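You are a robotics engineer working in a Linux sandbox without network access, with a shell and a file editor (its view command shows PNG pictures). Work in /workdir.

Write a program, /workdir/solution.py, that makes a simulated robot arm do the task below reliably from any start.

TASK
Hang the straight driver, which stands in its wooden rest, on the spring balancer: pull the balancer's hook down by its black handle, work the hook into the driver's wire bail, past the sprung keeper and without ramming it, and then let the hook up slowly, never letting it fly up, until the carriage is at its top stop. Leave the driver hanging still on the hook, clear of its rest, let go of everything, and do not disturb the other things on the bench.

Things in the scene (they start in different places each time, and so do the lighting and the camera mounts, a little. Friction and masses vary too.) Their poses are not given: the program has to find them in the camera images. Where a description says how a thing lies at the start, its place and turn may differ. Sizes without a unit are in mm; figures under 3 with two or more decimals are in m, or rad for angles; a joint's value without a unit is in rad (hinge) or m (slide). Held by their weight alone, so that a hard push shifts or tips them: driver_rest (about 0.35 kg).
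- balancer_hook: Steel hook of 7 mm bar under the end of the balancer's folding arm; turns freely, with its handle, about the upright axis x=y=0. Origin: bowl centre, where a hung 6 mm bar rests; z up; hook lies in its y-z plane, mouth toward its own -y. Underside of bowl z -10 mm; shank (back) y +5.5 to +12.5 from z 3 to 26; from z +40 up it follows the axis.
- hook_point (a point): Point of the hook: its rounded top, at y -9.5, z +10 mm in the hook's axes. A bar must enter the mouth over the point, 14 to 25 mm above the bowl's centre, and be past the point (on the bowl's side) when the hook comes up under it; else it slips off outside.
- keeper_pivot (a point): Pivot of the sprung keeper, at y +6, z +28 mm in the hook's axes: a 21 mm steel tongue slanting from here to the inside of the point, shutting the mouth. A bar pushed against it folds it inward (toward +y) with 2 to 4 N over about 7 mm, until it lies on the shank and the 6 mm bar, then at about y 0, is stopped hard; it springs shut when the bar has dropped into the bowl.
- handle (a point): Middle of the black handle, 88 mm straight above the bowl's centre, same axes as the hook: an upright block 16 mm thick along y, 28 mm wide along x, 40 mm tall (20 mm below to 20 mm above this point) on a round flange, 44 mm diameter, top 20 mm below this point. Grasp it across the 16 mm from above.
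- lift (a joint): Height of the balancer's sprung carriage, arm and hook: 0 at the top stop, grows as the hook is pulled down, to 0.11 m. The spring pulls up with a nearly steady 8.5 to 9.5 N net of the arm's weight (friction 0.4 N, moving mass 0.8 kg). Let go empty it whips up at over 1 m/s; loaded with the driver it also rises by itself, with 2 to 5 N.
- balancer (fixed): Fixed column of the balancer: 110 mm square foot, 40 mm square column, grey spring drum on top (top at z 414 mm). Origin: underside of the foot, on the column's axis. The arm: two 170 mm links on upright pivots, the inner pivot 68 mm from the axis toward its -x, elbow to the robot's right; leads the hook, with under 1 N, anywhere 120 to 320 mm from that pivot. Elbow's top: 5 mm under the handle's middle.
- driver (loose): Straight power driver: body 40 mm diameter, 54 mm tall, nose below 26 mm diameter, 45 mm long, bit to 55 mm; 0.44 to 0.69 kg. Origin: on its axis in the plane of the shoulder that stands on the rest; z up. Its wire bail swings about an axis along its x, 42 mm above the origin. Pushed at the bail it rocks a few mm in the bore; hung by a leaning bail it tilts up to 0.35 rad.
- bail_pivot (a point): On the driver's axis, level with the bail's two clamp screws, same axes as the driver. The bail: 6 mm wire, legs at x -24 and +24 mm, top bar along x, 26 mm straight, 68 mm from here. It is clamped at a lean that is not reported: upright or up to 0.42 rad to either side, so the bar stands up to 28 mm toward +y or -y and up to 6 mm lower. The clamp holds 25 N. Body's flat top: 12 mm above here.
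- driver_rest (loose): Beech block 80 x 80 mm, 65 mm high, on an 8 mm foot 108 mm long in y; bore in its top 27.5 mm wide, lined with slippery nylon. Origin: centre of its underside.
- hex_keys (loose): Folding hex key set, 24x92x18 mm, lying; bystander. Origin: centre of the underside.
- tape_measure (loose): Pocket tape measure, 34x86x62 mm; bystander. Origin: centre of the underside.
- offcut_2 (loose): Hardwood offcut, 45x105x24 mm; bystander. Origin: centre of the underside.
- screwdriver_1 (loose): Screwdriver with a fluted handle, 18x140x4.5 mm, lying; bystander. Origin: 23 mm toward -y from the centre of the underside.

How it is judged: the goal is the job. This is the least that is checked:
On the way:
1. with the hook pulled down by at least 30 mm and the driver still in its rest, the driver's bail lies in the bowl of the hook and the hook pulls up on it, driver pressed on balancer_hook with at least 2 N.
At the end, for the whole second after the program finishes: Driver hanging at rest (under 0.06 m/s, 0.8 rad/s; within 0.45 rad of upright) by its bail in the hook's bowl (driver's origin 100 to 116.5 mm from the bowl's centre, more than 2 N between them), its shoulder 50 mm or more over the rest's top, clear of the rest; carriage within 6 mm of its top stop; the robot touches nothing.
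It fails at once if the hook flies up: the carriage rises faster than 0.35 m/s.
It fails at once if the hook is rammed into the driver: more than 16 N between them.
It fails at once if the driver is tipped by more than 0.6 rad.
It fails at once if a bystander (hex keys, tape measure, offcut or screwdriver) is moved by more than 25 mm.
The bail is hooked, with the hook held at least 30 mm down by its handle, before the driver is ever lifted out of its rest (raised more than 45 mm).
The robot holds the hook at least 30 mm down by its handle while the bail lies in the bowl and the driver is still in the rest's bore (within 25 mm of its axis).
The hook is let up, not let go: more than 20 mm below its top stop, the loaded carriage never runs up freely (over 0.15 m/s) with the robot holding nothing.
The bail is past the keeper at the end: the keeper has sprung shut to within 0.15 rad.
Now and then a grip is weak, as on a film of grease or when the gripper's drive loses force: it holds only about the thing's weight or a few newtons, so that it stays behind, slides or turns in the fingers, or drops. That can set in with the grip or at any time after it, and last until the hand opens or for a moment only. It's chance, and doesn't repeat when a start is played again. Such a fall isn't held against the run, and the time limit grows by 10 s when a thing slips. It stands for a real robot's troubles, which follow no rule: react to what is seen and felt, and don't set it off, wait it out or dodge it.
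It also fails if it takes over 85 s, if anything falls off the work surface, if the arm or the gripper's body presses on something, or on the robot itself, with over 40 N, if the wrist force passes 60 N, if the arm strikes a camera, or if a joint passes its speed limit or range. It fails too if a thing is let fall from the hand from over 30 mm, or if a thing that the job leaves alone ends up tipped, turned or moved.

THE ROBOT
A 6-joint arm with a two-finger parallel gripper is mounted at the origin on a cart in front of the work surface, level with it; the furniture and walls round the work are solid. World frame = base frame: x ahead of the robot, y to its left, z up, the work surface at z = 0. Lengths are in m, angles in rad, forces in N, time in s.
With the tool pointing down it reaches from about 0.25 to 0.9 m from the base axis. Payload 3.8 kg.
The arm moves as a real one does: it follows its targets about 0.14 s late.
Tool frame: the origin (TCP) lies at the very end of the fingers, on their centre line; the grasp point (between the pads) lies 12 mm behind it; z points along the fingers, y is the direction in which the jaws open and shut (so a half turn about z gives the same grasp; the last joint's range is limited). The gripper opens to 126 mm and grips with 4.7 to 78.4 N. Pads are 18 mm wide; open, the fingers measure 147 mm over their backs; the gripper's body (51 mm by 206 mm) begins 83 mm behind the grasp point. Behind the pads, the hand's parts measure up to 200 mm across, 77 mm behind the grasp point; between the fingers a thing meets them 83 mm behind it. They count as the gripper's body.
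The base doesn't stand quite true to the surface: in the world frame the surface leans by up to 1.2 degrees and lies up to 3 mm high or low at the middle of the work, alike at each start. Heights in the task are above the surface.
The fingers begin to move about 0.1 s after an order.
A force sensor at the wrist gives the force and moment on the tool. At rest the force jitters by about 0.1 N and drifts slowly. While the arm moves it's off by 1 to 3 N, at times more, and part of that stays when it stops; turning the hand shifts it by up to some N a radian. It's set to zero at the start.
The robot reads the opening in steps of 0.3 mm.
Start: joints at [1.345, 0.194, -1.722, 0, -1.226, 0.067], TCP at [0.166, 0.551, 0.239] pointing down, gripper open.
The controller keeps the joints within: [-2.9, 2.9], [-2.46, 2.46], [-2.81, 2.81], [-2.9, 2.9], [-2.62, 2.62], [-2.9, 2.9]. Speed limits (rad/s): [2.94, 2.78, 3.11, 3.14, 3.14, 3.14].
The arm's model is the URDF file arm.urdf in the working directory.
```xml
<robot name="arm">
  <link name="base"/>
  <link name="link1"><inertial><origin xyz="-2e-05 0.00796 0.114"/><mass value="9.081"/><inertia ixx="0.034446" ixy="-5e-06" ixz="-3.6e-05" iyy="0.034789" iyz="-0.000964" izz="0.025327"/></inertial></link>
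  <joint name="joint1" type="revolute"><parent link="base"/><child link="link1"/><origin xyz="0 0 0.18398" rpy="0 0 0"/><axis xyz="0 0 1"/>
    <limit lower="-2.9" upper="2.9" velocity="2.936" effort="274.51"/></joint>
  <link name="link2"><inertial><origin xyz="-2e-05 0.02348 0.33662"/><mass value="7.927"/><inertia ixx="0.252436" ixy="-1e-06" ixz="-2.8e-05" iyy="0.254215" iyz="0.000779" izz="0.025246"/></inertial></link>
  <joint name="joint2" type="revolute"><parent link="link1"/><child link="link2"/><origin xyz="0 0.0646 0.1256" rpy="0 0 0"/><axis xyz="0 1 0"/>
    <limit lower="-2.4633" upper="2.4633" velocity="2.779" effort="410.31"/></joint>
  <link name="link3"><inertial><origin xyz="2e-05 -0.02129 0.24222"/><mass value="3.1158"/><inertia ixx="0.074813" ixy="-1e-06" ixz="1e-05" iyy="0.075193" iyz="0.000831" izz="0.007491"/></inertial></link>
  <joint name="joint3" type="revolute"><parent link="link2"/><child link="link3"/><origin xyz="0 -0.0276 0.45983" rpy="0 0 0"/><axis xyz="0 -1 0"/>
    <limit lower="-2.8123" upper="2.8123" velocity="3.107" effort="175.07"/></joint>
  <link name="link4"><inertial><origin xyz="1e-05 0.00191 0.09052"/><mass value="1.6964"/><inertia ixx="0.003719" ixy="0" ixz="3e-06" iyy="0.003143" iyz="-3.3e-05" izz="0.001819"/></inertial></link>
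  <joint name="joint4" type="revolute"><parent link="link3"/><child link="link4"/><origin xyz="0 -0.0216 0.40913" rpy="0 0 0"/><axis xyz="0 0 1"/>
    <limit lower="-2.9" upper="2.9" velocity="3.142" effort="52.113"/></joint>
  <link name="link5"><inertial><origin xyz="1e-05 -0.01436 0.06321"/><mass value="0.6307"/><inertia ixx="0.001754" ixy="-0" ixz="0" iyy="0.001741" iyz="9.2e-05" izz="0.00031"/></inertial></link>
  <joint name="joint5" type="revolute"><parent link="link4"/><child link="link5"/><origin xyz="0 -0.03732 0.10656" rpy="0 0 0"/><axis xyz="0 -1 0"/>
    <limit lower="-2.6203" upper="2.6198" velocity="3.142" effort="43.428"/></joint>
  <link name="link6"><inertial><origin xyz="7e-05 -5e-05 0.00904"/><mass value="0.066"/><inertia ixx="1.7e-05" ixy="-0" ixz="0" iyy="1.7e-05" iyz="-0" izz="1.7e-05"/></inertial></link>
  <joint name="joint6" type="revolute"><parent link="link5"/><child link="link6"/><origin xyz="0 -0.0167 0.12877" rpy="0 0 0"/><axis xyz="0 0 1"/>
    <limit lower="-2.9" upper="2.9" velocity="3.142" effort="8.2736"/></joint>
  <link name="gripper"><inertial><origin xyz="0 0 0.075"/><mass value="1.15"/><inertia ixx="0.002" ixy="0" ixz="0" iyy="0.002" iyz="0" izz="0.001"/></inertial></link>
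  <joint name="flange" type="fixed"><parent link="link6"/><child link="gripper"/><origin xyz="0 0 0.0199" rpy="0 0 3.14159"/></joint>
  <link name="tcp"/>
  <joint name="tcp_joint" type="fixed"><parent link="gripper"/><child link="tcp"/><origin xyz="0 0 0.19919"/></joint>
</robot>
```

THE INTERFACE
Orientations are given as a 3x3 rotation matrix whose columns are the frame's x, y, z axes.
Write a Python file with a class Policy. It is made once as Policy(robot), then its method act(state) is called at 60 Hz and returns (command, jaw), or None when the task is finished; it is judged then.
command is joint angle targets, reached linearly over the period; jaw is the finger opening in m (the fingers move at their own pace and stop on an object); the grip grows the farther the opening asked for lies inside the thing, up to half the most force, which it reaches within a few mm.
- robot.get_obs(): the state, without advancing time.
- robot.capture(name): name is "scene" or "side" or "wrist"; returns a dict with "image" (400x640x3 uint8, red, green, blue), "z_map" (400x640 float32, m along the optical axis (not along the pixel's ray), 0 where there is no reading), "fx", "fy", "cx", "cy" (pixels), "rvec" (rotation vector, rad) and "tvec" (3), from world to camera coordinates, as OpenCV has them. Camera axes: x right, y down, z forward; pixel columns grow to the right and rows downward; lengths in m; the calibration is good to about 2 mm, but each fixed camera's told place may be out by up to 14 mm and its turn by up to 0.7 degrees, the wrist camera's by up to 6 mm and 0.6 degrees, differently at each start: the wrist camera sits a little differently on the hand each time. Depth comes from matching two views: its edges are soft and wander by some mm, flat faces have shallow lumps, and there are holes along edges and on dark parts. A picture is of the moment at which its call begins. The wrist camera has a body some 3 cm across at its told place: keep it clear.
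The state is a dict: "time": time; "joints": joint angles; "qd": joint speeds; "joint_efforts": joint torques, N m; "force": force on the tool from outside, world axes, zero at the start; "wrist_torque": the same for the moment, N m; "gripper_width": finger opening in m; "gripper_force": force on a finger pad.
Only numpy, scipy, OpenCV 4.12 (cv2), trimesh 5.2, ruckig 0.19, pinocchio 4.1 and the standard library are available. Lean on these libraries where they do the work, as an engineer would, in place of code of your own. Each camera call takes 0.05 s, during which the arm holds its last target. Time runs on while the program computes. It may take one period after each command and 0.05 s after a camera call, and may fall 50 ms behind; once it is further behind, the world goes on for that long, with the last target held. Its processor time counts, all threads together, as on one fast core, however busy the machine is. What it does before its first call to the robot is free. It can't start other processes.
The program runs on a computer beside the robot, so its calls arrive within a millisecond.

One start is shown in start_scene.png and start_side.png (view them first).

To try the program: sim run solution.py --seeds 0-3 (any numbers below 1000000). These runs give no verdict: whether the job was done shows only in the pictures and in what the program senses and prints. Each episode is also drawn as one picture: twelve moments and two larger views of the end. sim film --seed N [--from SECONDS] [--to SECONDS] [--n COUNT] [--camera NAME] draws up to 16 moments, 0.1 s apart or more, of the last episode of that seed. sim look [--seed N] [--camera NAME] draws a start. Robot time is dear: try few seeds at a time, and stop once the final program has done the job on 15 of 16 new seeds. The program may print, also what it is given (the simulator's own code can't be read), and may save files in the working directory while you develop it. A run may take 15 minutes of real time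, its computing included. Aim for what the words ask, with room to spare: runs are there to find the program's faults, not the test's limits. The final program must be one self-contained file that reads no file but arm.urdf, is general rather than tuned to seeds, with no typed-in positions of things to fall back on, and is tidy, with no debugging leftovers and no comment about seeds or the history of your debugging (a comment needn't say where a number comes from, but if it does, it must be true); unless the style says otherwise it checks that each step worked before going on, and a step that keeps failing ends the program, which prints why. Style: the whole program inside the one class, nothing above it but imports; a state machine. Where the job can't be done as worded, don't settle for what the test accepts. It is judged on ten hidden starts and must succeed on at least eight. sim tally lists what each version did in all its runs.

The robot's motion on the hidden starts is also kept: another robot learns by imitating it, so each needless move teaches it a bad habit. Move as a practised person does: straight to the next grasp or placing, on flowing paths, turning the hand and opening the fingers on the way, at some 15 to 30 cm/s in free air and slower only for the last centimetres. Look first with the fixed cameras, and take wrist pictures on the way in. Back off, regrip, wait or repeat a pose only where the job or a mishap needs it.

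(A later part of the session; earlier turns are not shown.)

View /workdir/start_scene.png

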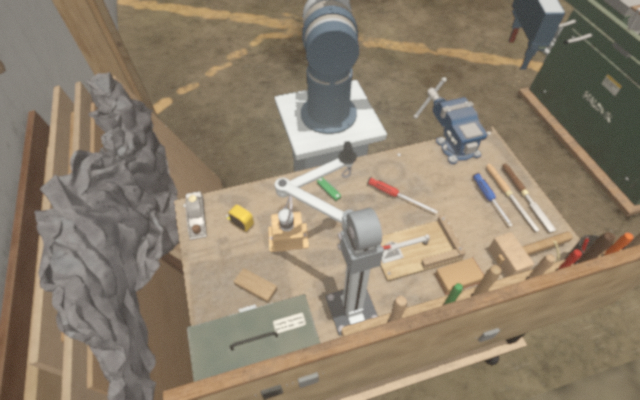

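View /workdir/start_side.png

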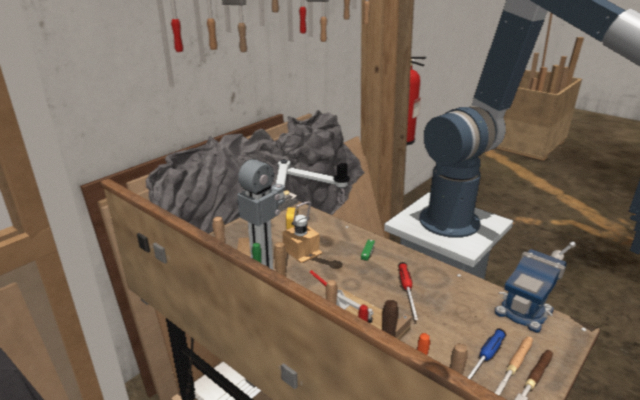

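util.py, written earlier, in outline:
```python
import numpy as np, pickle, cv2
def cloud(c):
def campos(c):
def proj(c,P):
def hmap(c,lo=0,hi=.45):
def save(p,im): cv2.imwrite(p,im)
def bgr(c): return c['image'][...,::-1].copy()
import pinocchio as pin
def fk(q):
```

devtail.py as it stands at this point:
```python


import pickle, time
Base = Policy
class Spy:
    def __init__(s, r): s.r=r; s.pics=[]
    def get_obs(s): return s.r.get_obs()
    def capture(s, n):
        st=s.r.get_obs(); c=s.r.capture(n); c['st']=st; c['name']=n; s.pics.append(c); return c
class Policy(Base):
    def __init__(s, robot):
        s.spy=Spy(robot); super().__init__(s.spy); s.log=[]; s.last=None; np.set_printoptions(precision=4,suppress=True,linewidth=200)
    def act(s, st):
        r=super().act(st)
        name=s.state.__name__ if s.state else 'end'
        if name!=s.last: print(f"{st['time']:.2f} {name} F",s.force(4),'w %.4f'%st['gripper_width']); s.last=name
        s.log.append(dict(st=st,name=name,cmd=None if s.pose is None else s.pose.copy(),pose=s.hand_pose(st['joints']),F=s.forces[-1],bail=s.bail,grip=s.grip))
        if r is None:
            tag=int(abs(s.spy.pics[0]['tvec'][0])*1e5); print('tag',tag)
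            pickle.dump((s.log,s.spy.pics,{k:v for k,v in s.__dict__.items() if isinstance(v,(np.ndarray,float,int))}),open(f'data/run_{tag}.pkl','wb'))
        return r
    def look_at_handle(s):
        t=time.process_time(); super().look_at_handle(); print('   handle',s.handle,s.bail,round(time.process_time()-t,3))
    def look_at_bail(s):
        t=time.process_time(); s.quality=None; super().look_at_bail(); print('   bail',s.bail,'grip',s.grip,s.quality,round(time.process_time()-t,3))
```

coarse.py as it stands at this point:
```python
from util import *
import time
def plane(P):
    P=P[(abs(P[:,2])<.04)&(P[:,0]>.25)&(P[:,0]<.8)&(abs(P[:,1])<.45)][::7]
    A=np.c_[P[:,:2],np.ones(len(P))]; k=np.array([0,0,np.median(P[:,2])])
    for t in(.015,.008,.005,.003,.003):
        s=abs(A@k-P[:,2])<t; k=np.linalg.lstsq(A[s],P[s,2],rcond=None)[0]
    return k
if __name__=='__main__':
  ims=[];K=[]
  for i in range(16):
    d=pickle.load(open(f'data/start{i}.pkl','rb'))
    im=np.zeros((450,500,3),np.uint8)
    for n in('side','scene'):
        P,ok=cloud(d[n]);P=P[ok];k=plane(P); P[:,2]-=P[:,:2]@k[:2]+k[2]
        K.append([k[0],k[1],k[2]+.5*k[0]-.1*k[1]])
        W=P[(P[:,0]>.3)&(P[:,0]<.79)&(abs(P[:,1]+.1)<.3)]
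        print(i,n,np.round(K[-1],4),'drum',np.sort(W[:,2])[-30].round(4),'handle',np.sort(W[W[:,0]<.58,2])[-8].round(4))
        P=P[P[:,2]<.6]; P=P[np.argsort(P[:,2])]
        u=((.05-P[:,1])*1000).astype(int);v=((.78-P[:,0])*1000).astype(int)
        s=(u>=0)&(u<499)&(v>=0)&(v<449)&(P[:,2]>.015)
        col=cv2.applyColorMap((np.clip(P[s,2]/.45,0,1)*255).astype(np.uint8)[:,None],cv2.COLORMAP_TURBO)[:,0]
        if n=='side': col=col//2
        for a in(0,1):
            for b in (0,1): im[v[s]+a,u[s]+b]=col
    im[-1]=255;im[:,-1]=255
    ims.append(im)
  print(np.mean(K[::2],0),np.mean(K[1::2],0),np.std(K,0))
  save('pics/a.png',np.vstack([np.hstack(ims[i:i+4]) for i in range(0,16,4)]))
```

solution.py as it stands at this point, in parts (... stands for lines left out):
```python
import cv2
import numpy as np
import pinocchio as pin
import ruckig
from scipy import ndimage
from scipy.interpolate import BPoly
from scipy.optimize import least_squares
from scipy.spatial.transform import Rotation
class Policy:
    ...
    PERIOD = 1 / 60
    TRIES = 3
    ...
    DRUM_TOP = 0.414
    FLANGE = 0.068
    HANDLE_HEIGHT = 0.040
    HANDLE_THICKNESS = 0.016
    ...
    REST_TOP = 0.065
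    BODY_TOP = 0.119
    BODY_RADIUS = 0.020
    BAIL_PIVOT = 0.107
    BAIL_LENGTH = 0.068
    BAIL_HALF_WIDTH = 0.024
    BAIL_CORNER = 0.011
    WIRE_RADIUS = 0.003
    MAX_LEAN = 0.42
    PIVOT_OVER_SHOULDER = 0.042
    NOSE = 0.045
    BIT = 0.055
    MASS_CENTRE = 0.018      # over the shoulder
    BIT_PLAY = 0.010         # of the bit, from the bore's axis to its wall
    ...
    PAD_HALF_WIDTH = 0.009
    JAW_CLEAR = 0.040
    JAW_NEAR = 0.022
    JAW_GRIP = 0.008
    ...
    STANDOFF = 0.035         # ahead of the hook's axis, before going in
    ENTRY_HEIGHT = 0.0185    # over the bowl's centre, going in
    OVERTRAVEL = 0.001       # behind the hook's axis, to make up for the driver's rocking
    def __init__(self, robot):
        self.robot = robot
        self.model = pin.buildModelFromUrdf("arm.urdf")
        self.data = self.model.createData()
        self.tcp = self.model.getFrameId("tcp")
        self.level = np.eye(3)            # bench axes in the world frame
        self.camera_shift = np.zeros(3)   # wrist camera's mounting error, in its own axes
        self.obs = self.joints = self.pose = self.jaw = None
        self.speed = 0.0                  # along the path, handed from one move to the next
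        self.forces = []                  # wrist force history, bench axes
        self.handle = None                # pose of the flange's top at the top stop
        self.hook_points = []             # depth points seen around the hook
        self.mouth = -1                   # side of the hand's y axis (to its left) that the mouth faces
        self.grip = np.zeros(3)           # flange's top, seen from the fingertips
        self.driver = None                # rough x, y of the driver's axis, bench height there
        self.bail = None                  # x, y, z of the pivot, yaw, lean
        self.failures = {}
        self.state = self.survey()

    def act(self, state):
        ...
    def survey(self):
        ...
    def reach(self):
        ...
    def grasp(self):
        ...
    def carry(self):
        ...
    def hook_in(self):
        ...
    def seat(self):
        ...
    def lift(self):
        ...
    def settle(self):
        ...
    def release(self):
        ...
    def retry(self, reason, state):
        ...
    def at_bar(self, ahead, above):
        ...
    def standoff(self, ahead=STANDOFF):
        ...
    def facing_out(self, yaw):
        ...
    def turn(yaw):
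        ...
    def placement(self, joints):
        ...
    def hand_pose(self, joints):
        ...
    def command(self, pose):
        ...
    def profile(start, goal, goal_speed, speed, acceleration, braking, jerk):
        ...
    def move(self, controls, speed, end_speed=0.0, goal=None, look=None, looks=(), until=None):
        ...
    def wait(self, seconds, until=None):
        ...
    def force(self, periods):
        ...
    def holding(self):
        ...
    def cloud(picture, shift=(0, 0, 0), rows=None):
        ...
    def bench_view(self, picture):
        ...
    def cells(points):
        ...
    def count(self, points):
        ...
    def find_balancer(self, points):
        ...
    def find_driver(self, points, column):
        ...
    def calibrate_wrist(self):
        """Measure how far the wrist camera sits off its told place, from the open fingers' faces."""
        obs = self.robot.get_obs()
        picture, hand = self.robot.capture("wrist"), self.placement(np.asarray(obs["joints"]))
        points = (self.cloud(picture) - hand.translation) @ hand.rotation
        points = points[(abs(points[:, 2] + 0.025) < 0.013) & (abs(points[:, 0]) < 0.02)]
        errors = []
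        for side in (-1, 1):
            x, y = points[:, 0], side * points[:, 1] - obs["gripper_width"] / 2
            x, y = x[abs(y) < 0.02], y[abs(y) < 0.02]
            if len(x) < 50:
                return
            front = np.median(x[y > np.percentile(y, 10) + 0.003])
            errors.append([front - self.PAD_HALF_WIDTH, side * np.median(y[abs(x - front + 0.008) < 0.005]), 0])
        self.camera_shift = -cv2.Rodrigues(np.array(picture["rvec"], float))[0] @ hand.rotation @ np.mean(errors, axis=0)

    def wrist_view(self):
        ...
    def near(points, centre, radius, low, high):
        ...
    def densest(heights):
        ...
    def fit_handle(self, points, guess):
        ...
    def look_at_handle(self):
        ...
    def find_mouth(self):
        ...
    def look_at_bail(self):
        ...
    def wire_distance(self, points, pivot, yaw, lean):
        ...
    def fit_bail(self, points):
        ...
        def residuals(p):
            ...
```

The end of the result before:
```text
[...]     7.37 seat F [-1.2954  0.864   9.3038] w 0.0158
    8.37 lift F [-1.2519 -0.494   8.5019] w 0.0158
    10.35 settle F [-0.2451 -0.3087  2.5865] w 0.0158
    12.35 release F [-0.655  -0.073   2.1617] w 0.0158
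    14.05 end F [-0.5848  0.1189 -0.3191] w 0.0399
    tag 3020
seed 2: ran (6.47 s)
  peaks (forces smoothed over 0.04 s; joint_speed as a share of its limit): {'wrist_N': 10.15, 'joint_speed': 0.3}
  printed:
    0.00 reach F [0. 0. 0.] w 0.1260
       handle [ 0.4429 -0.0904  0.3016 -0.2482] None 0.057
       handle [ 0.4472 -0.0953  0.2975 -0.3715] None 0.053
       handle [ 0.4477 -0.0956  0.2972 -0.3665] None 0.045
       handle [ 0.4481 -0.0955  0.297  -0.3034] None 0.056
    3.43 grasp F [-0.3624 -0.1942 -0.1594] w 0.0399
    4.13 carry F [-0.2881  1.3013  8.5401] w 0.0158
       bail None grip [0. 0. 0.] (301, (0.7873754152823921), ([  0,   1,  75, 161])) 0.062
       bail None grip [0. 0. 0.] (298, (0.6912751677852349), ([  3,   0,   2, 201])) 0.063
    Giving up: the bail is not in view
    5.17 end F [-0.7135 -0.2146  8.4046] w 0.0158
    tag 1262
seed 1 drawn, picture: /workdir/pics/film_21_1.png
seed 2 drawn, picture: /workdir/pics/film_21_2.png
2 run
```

```bash
cd /workdir; cat > plot.py <<'E'
from util import *
import sys
def panel(tag,t0=None,t1=None):
    log,pics,v=pickle.load(open(f'data/run_{tag}.pkl','rb'))
    log=[l for l in log if l['cmd'] is not None]
    t=np.array([l['st']['time'] for l in log]);F=np.array([l['F'] for l in log]);P=np.array([l['pose'] for l in log])
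    b=v.get('bail');yaw=b[3] if b is not None else 0;c,s=np.cos(yaw),np.sin(yaw);R=np.array([[c,-s,0],[s,c,0],[0,0,1]])
    F=F@R; xr=(t0 or 3,t1 or t[-1]); im=None
    tt=np.arange(t[0],t[-1],.002)
    for i,col in enumerate(((80,80,255),(80,255,80),(255,160,80))): im=scat(tt,np.interp(tt,t,F[:,i]),xr,(-6,13),(1800,380),col,im,(.5,1))
    for i in range(1,len(log)):
        if log[i]['name']!=log[i-1]['name']: cv2.putText(im,'|'+log[i]['name'],(int((t[i]-xr[0])/(xr[1]-xr[0])*1800),15),0,.5,(255,255,255))
    im2=None
    if b is not None:
        bar=b[:3]+R@[0,np.sin(b[4]),np.cos(b[4])]*.068; Q=(P[:,:3]-[0,0,.068]-bar)@R*1000
        for i,col in enumerate(((80,80,255),(80,255,80),(255,160,80))): im2=scat(tt,np.interp(tt,t,Q[:,i]),xr,(-50,70),(1800,240),col,im2,(.5,10))
        im=np.vstack([im,im2])
    return im
def wr(tag,n=4):
    log,pics,v=pickle.load(open(f'data/run_{tag}.pkl','rb'))
    w=[c for c in pics if c['name']=='wrist'][-n:]
    return np.hstack([np.vstack([cv2.resize(f(c)[90:300,220:460],None,fx=2,fy=2,interpolation=cv2.INTER_CUBIC) for f in(bgr,lambda c:hmap(c,0.05,.33))]) for c in w])
if __name__=='__main__':
    save('pics/a.png',np.vstack([panel(t) for t in sys.argv[1:]]))
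    save('pics/b.png',np.vstack([wr(t) for t in sys.argv[1:]]))
E
python plot.py 3020 1262; sim film --seed 1 --from 5.5 --to 13 --n 16 --camera scene
```

View /workdir/pics/a.png

View /workdir/pics/b.png

View /workdir/pics/film_21_1.png

```text
picture: /workdir/pics/part_0_1.png
```

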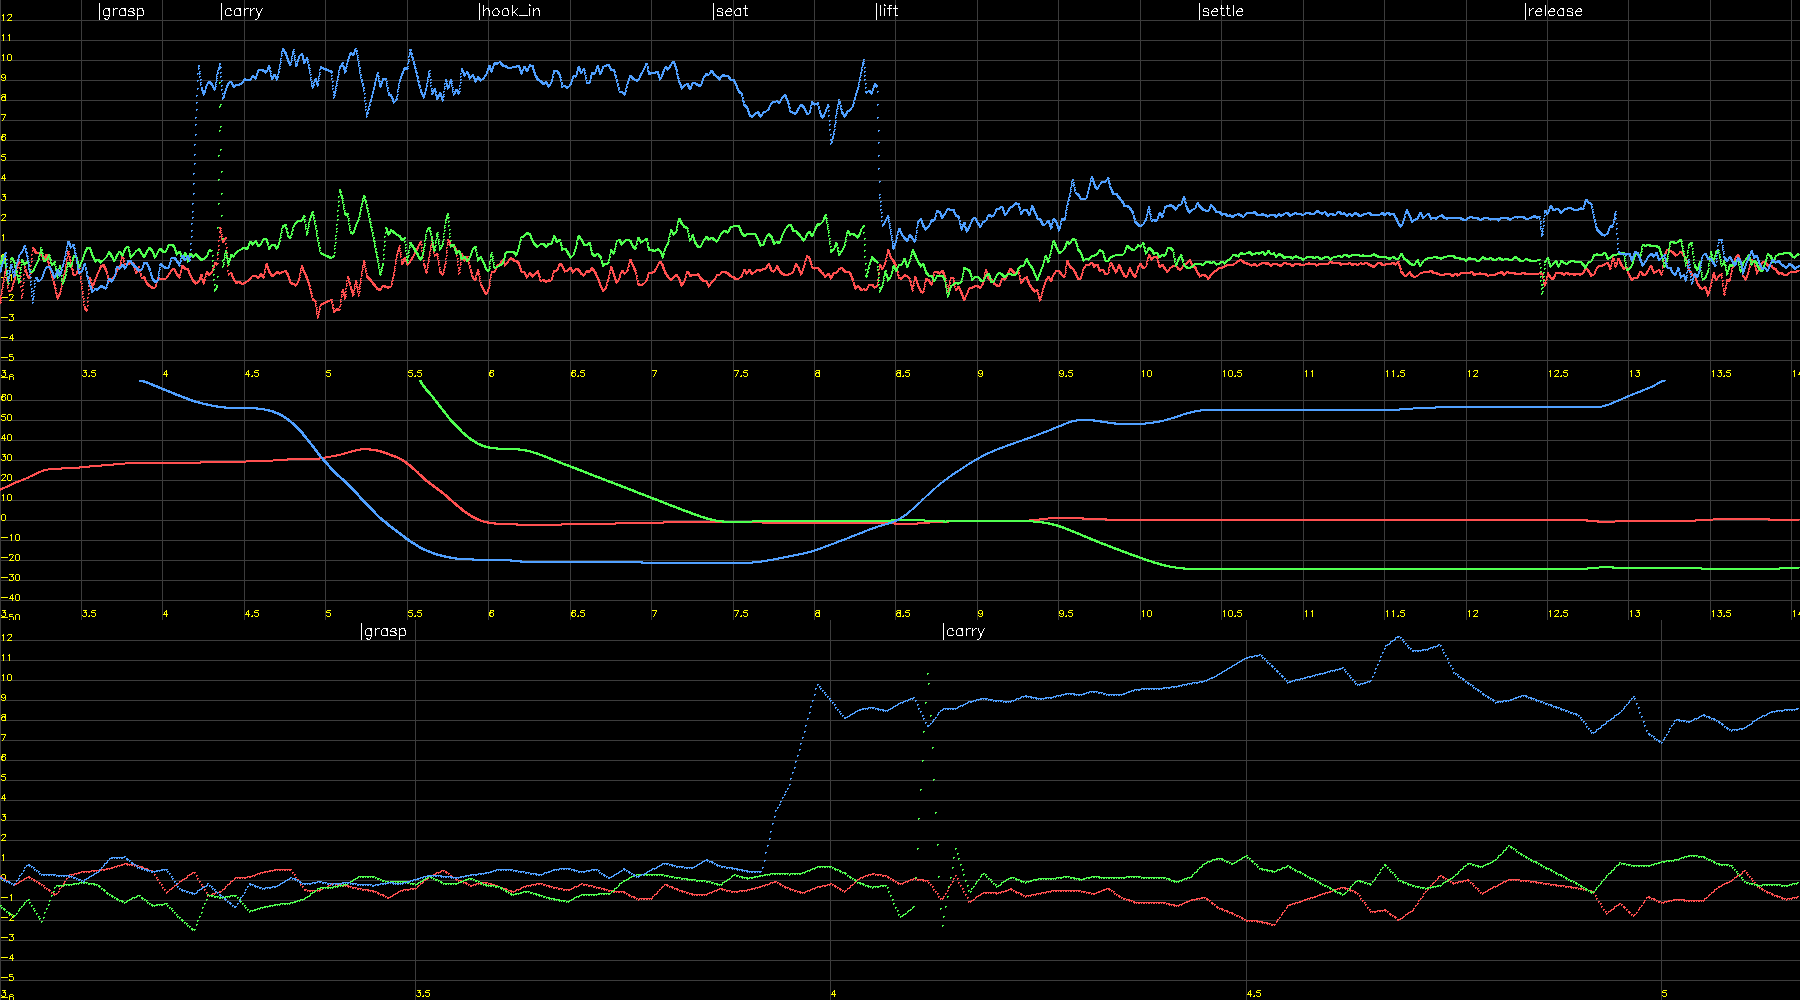

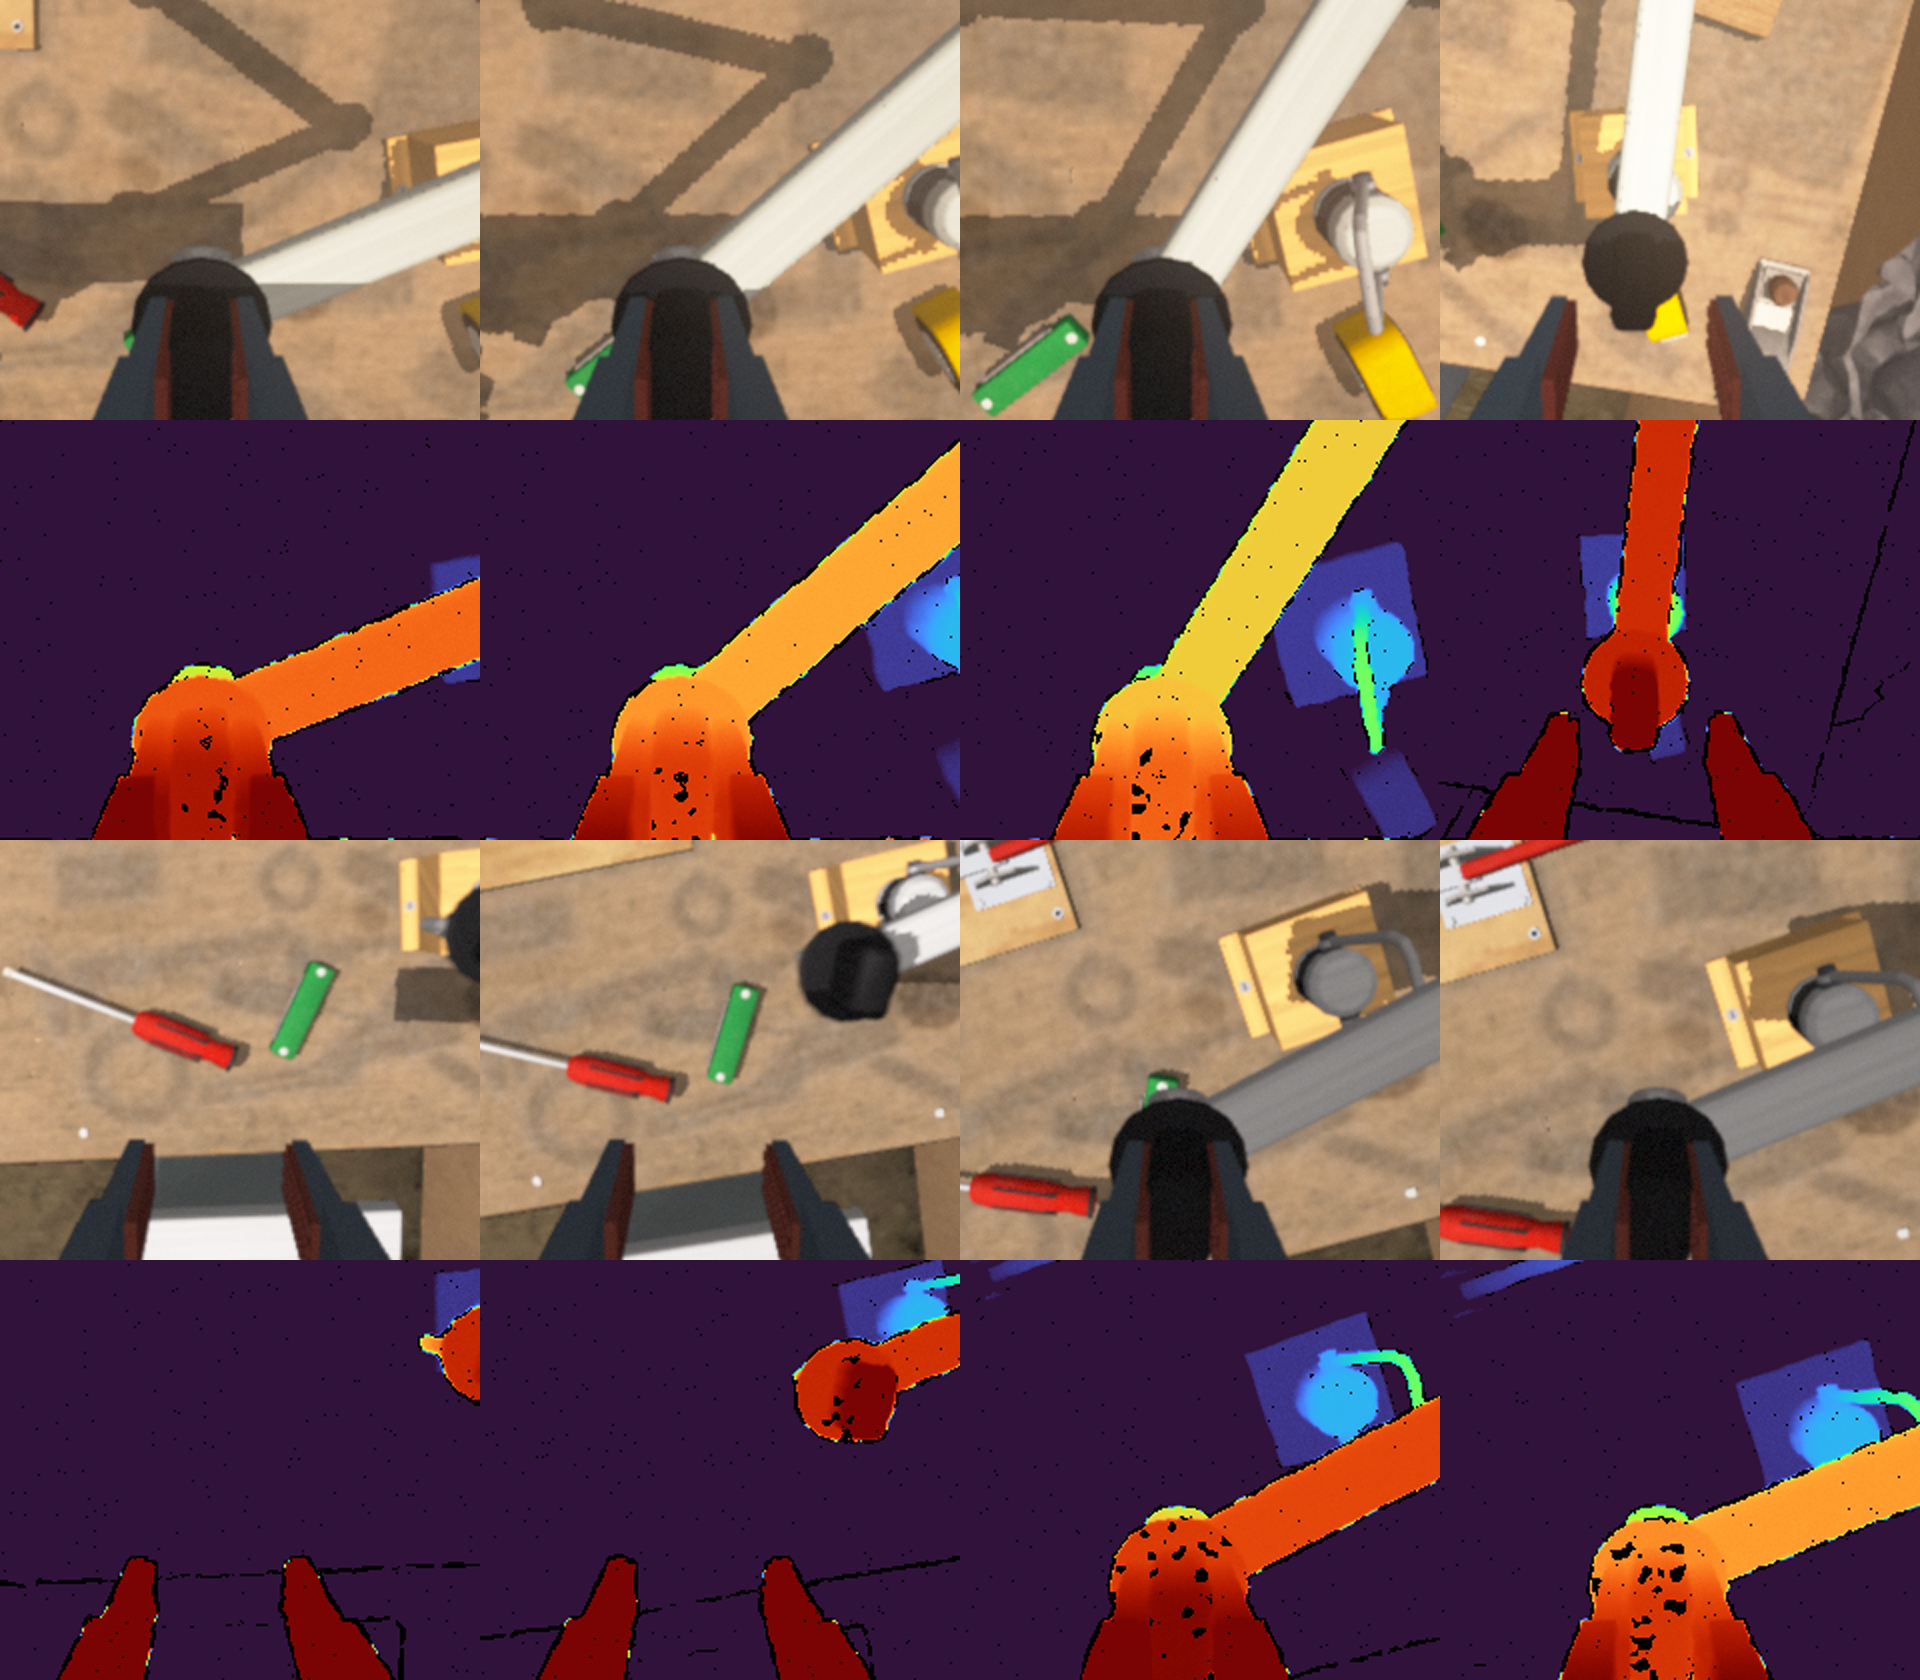

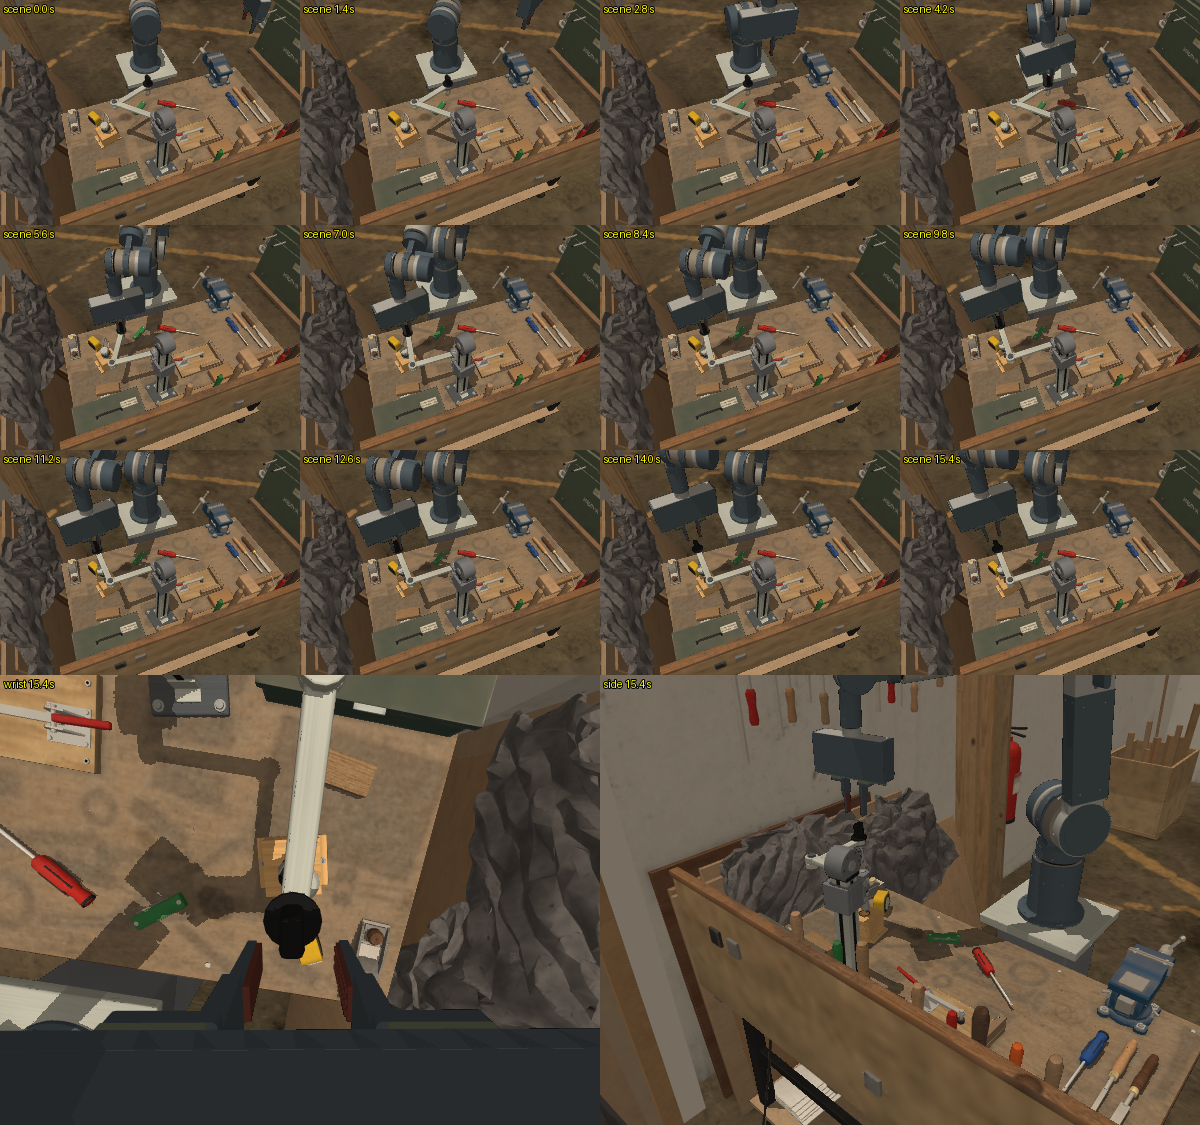

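```bash
cd /workdir; cat > trk.py <<'E'
from util import *
import sys
def trk(tag,t0=3):
    log,pics,v=pickle.load(open(f'data/run_{tag}.pkl','rb'))
    t=np.array([l['st']['time'] for l in log]);P=np.array([l['pose'] for l in log]);C=np.array([l['cmd'] for l in log])
    tt=np.arange(t[0],t[-1],.002); im=None
    for i,col in enumerate(((80,80,255),(80,255,80),(255,160,80))):
        im=scat(tt,1000*(np.interp(tt,t,P[:,i])-np.interp(tt-.14-1/60,t,C[:,i])),(t0,t[-1]),(-6,6),(1800,400),col,im,(.5,1))
    im2=None
    Q=np.array([l['st']['qd'] for l in log])
    for i,col in enumerate(((80,80,255),(80,255,80),(255,160,80))):
        im2=scat(tt,np.interp(tt,t,Q[:,i]),(t0,t[-1]),(-.2,.2),(1800,300),col,im2,(.5,.05))
    for i in range(1,len(log)):
        if log[i]['name']!=log[i-1]['name']: cv2.putText(im,'|'+log[i]['name'],(int((t[i]-t0)/(t[-1]-t0)*1800),15),0,.5,(255,255,255))
    return np.vstack([im,im2])
if __name__=='__main__': save('pics/a.png',np.vstack([trk(t) for t in sys.argv[1:]]))
E
python trk.py 3020; python - <<'E'
from util import *
rows=[]
for tag,j in((3020,-2),(1262,-1)):
    log,pics,v=pickle.load(open(f'data/run_{tag}.pkl','rb'))
    from solution import Policy
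    c=pics[j];T=fk(c['st']['joints']);Q=(Policy.cloud(c,v['camera_shift'])-T.translation)@T.rotation
    s=(abs(Q[:,1])<.005);a=scat(Q[s,0],-Q[s,2],(-.03,.04),(-.02,.05),(700,700),grid=.005)
    s=(abs(Q[:,2])<.003);b=scat(Q[s,0],Q[s,1],(-.03,.04),(-.035,.035),(700,700),grid=.005)
    rows.append(np.hstack([a,b]))
save('pics/b.png',np.vstack(rows))
E
```

View /workdir/pics/a.png

View /workdir/pics/b.png

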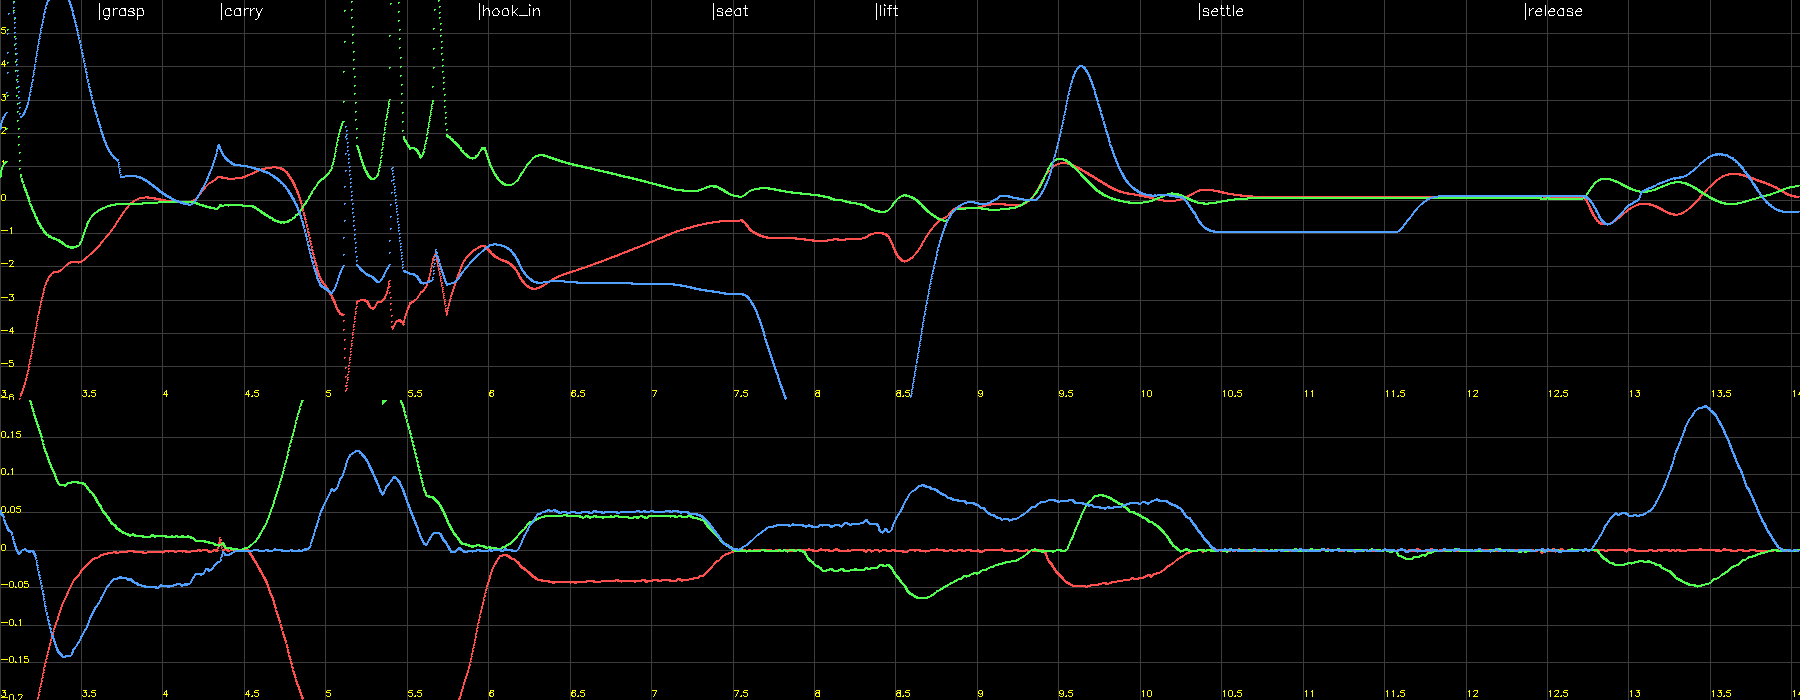

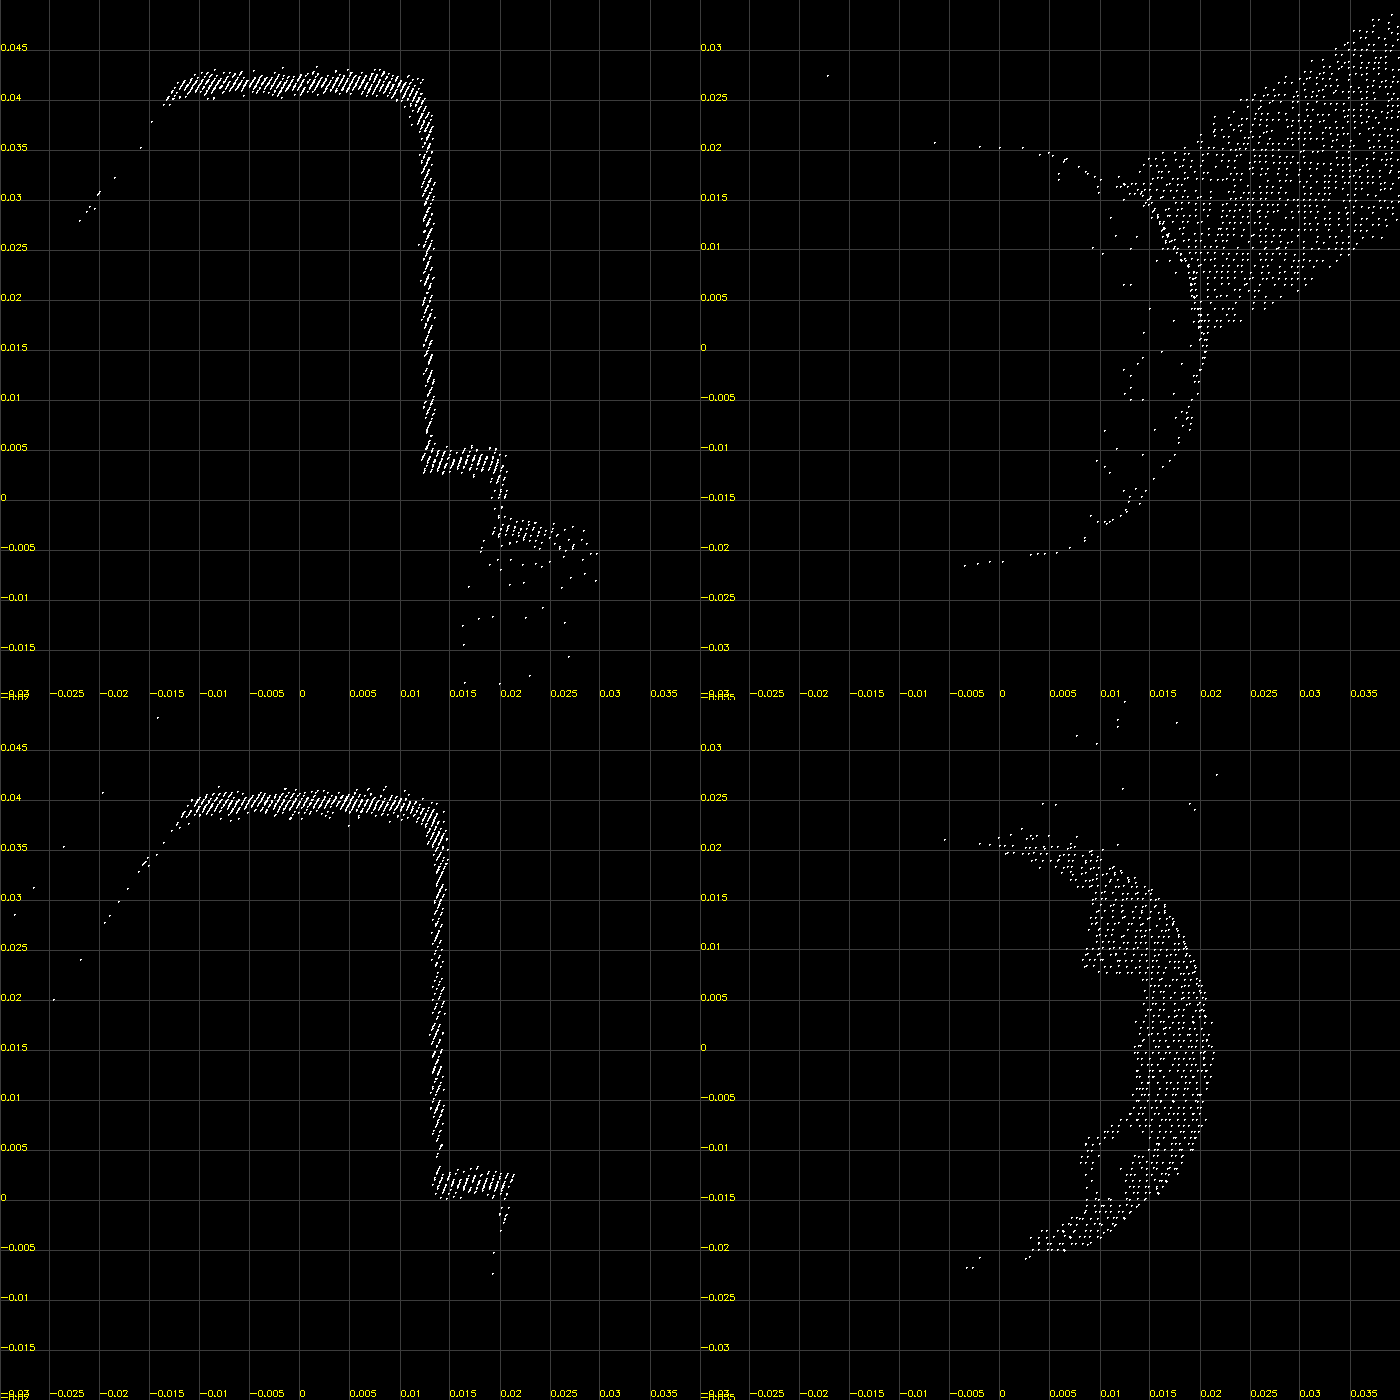

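```bash
cd /workdir; python - <<'E'
from util import *
import util
from solution import Policy
log,pics,v=pickle.load(open('data/run_3020.pkl','rb'))
p=Policy(None);p.level=v['level'];p.joints=log[0]['st']['joints'].copy()
t=np.array([l['st']['time'] for l in log]);Q=np.array([l['st']['joints'] for l in log]);Qd=np.array([l['st']['qd'] for l in log]);E=np.array([l['st']['joint_efforts'] for l in log])
C=[]
for l in log: p.command(l['cmd']);C.append(p.joints)
C=np.array(C)
G=np.array([pin.computeGeneralizedGravity(util._m,util._D,q).copy() for q in Q])
tt=np.arange(0,t[-1],.002);ims=[]
for j in range(3):
    e=np.interp(tt-.14-1/60,t,C[:,j])-np.interp(tt,t,Q[:,j])
    im=scat(tt,e*1000,(3,14),(-25,25),(1800,450),(80,255,80),None,(.5,5))
    im=scat(tt,np.interp(tt,t,E[:,j]-G[:,j]),(3,14),(-25,25),(1800,450),(80,80,255),im)
    im=scat(tt,np.interp(tt,t,Qd[:,j])*100,(3,14),(-25,25),(1800,450),(255,160,80),im)
    ims.append(im)
save('pics/a.png',np.vstack(ims))
E
```

View /workdir/pics/a.png

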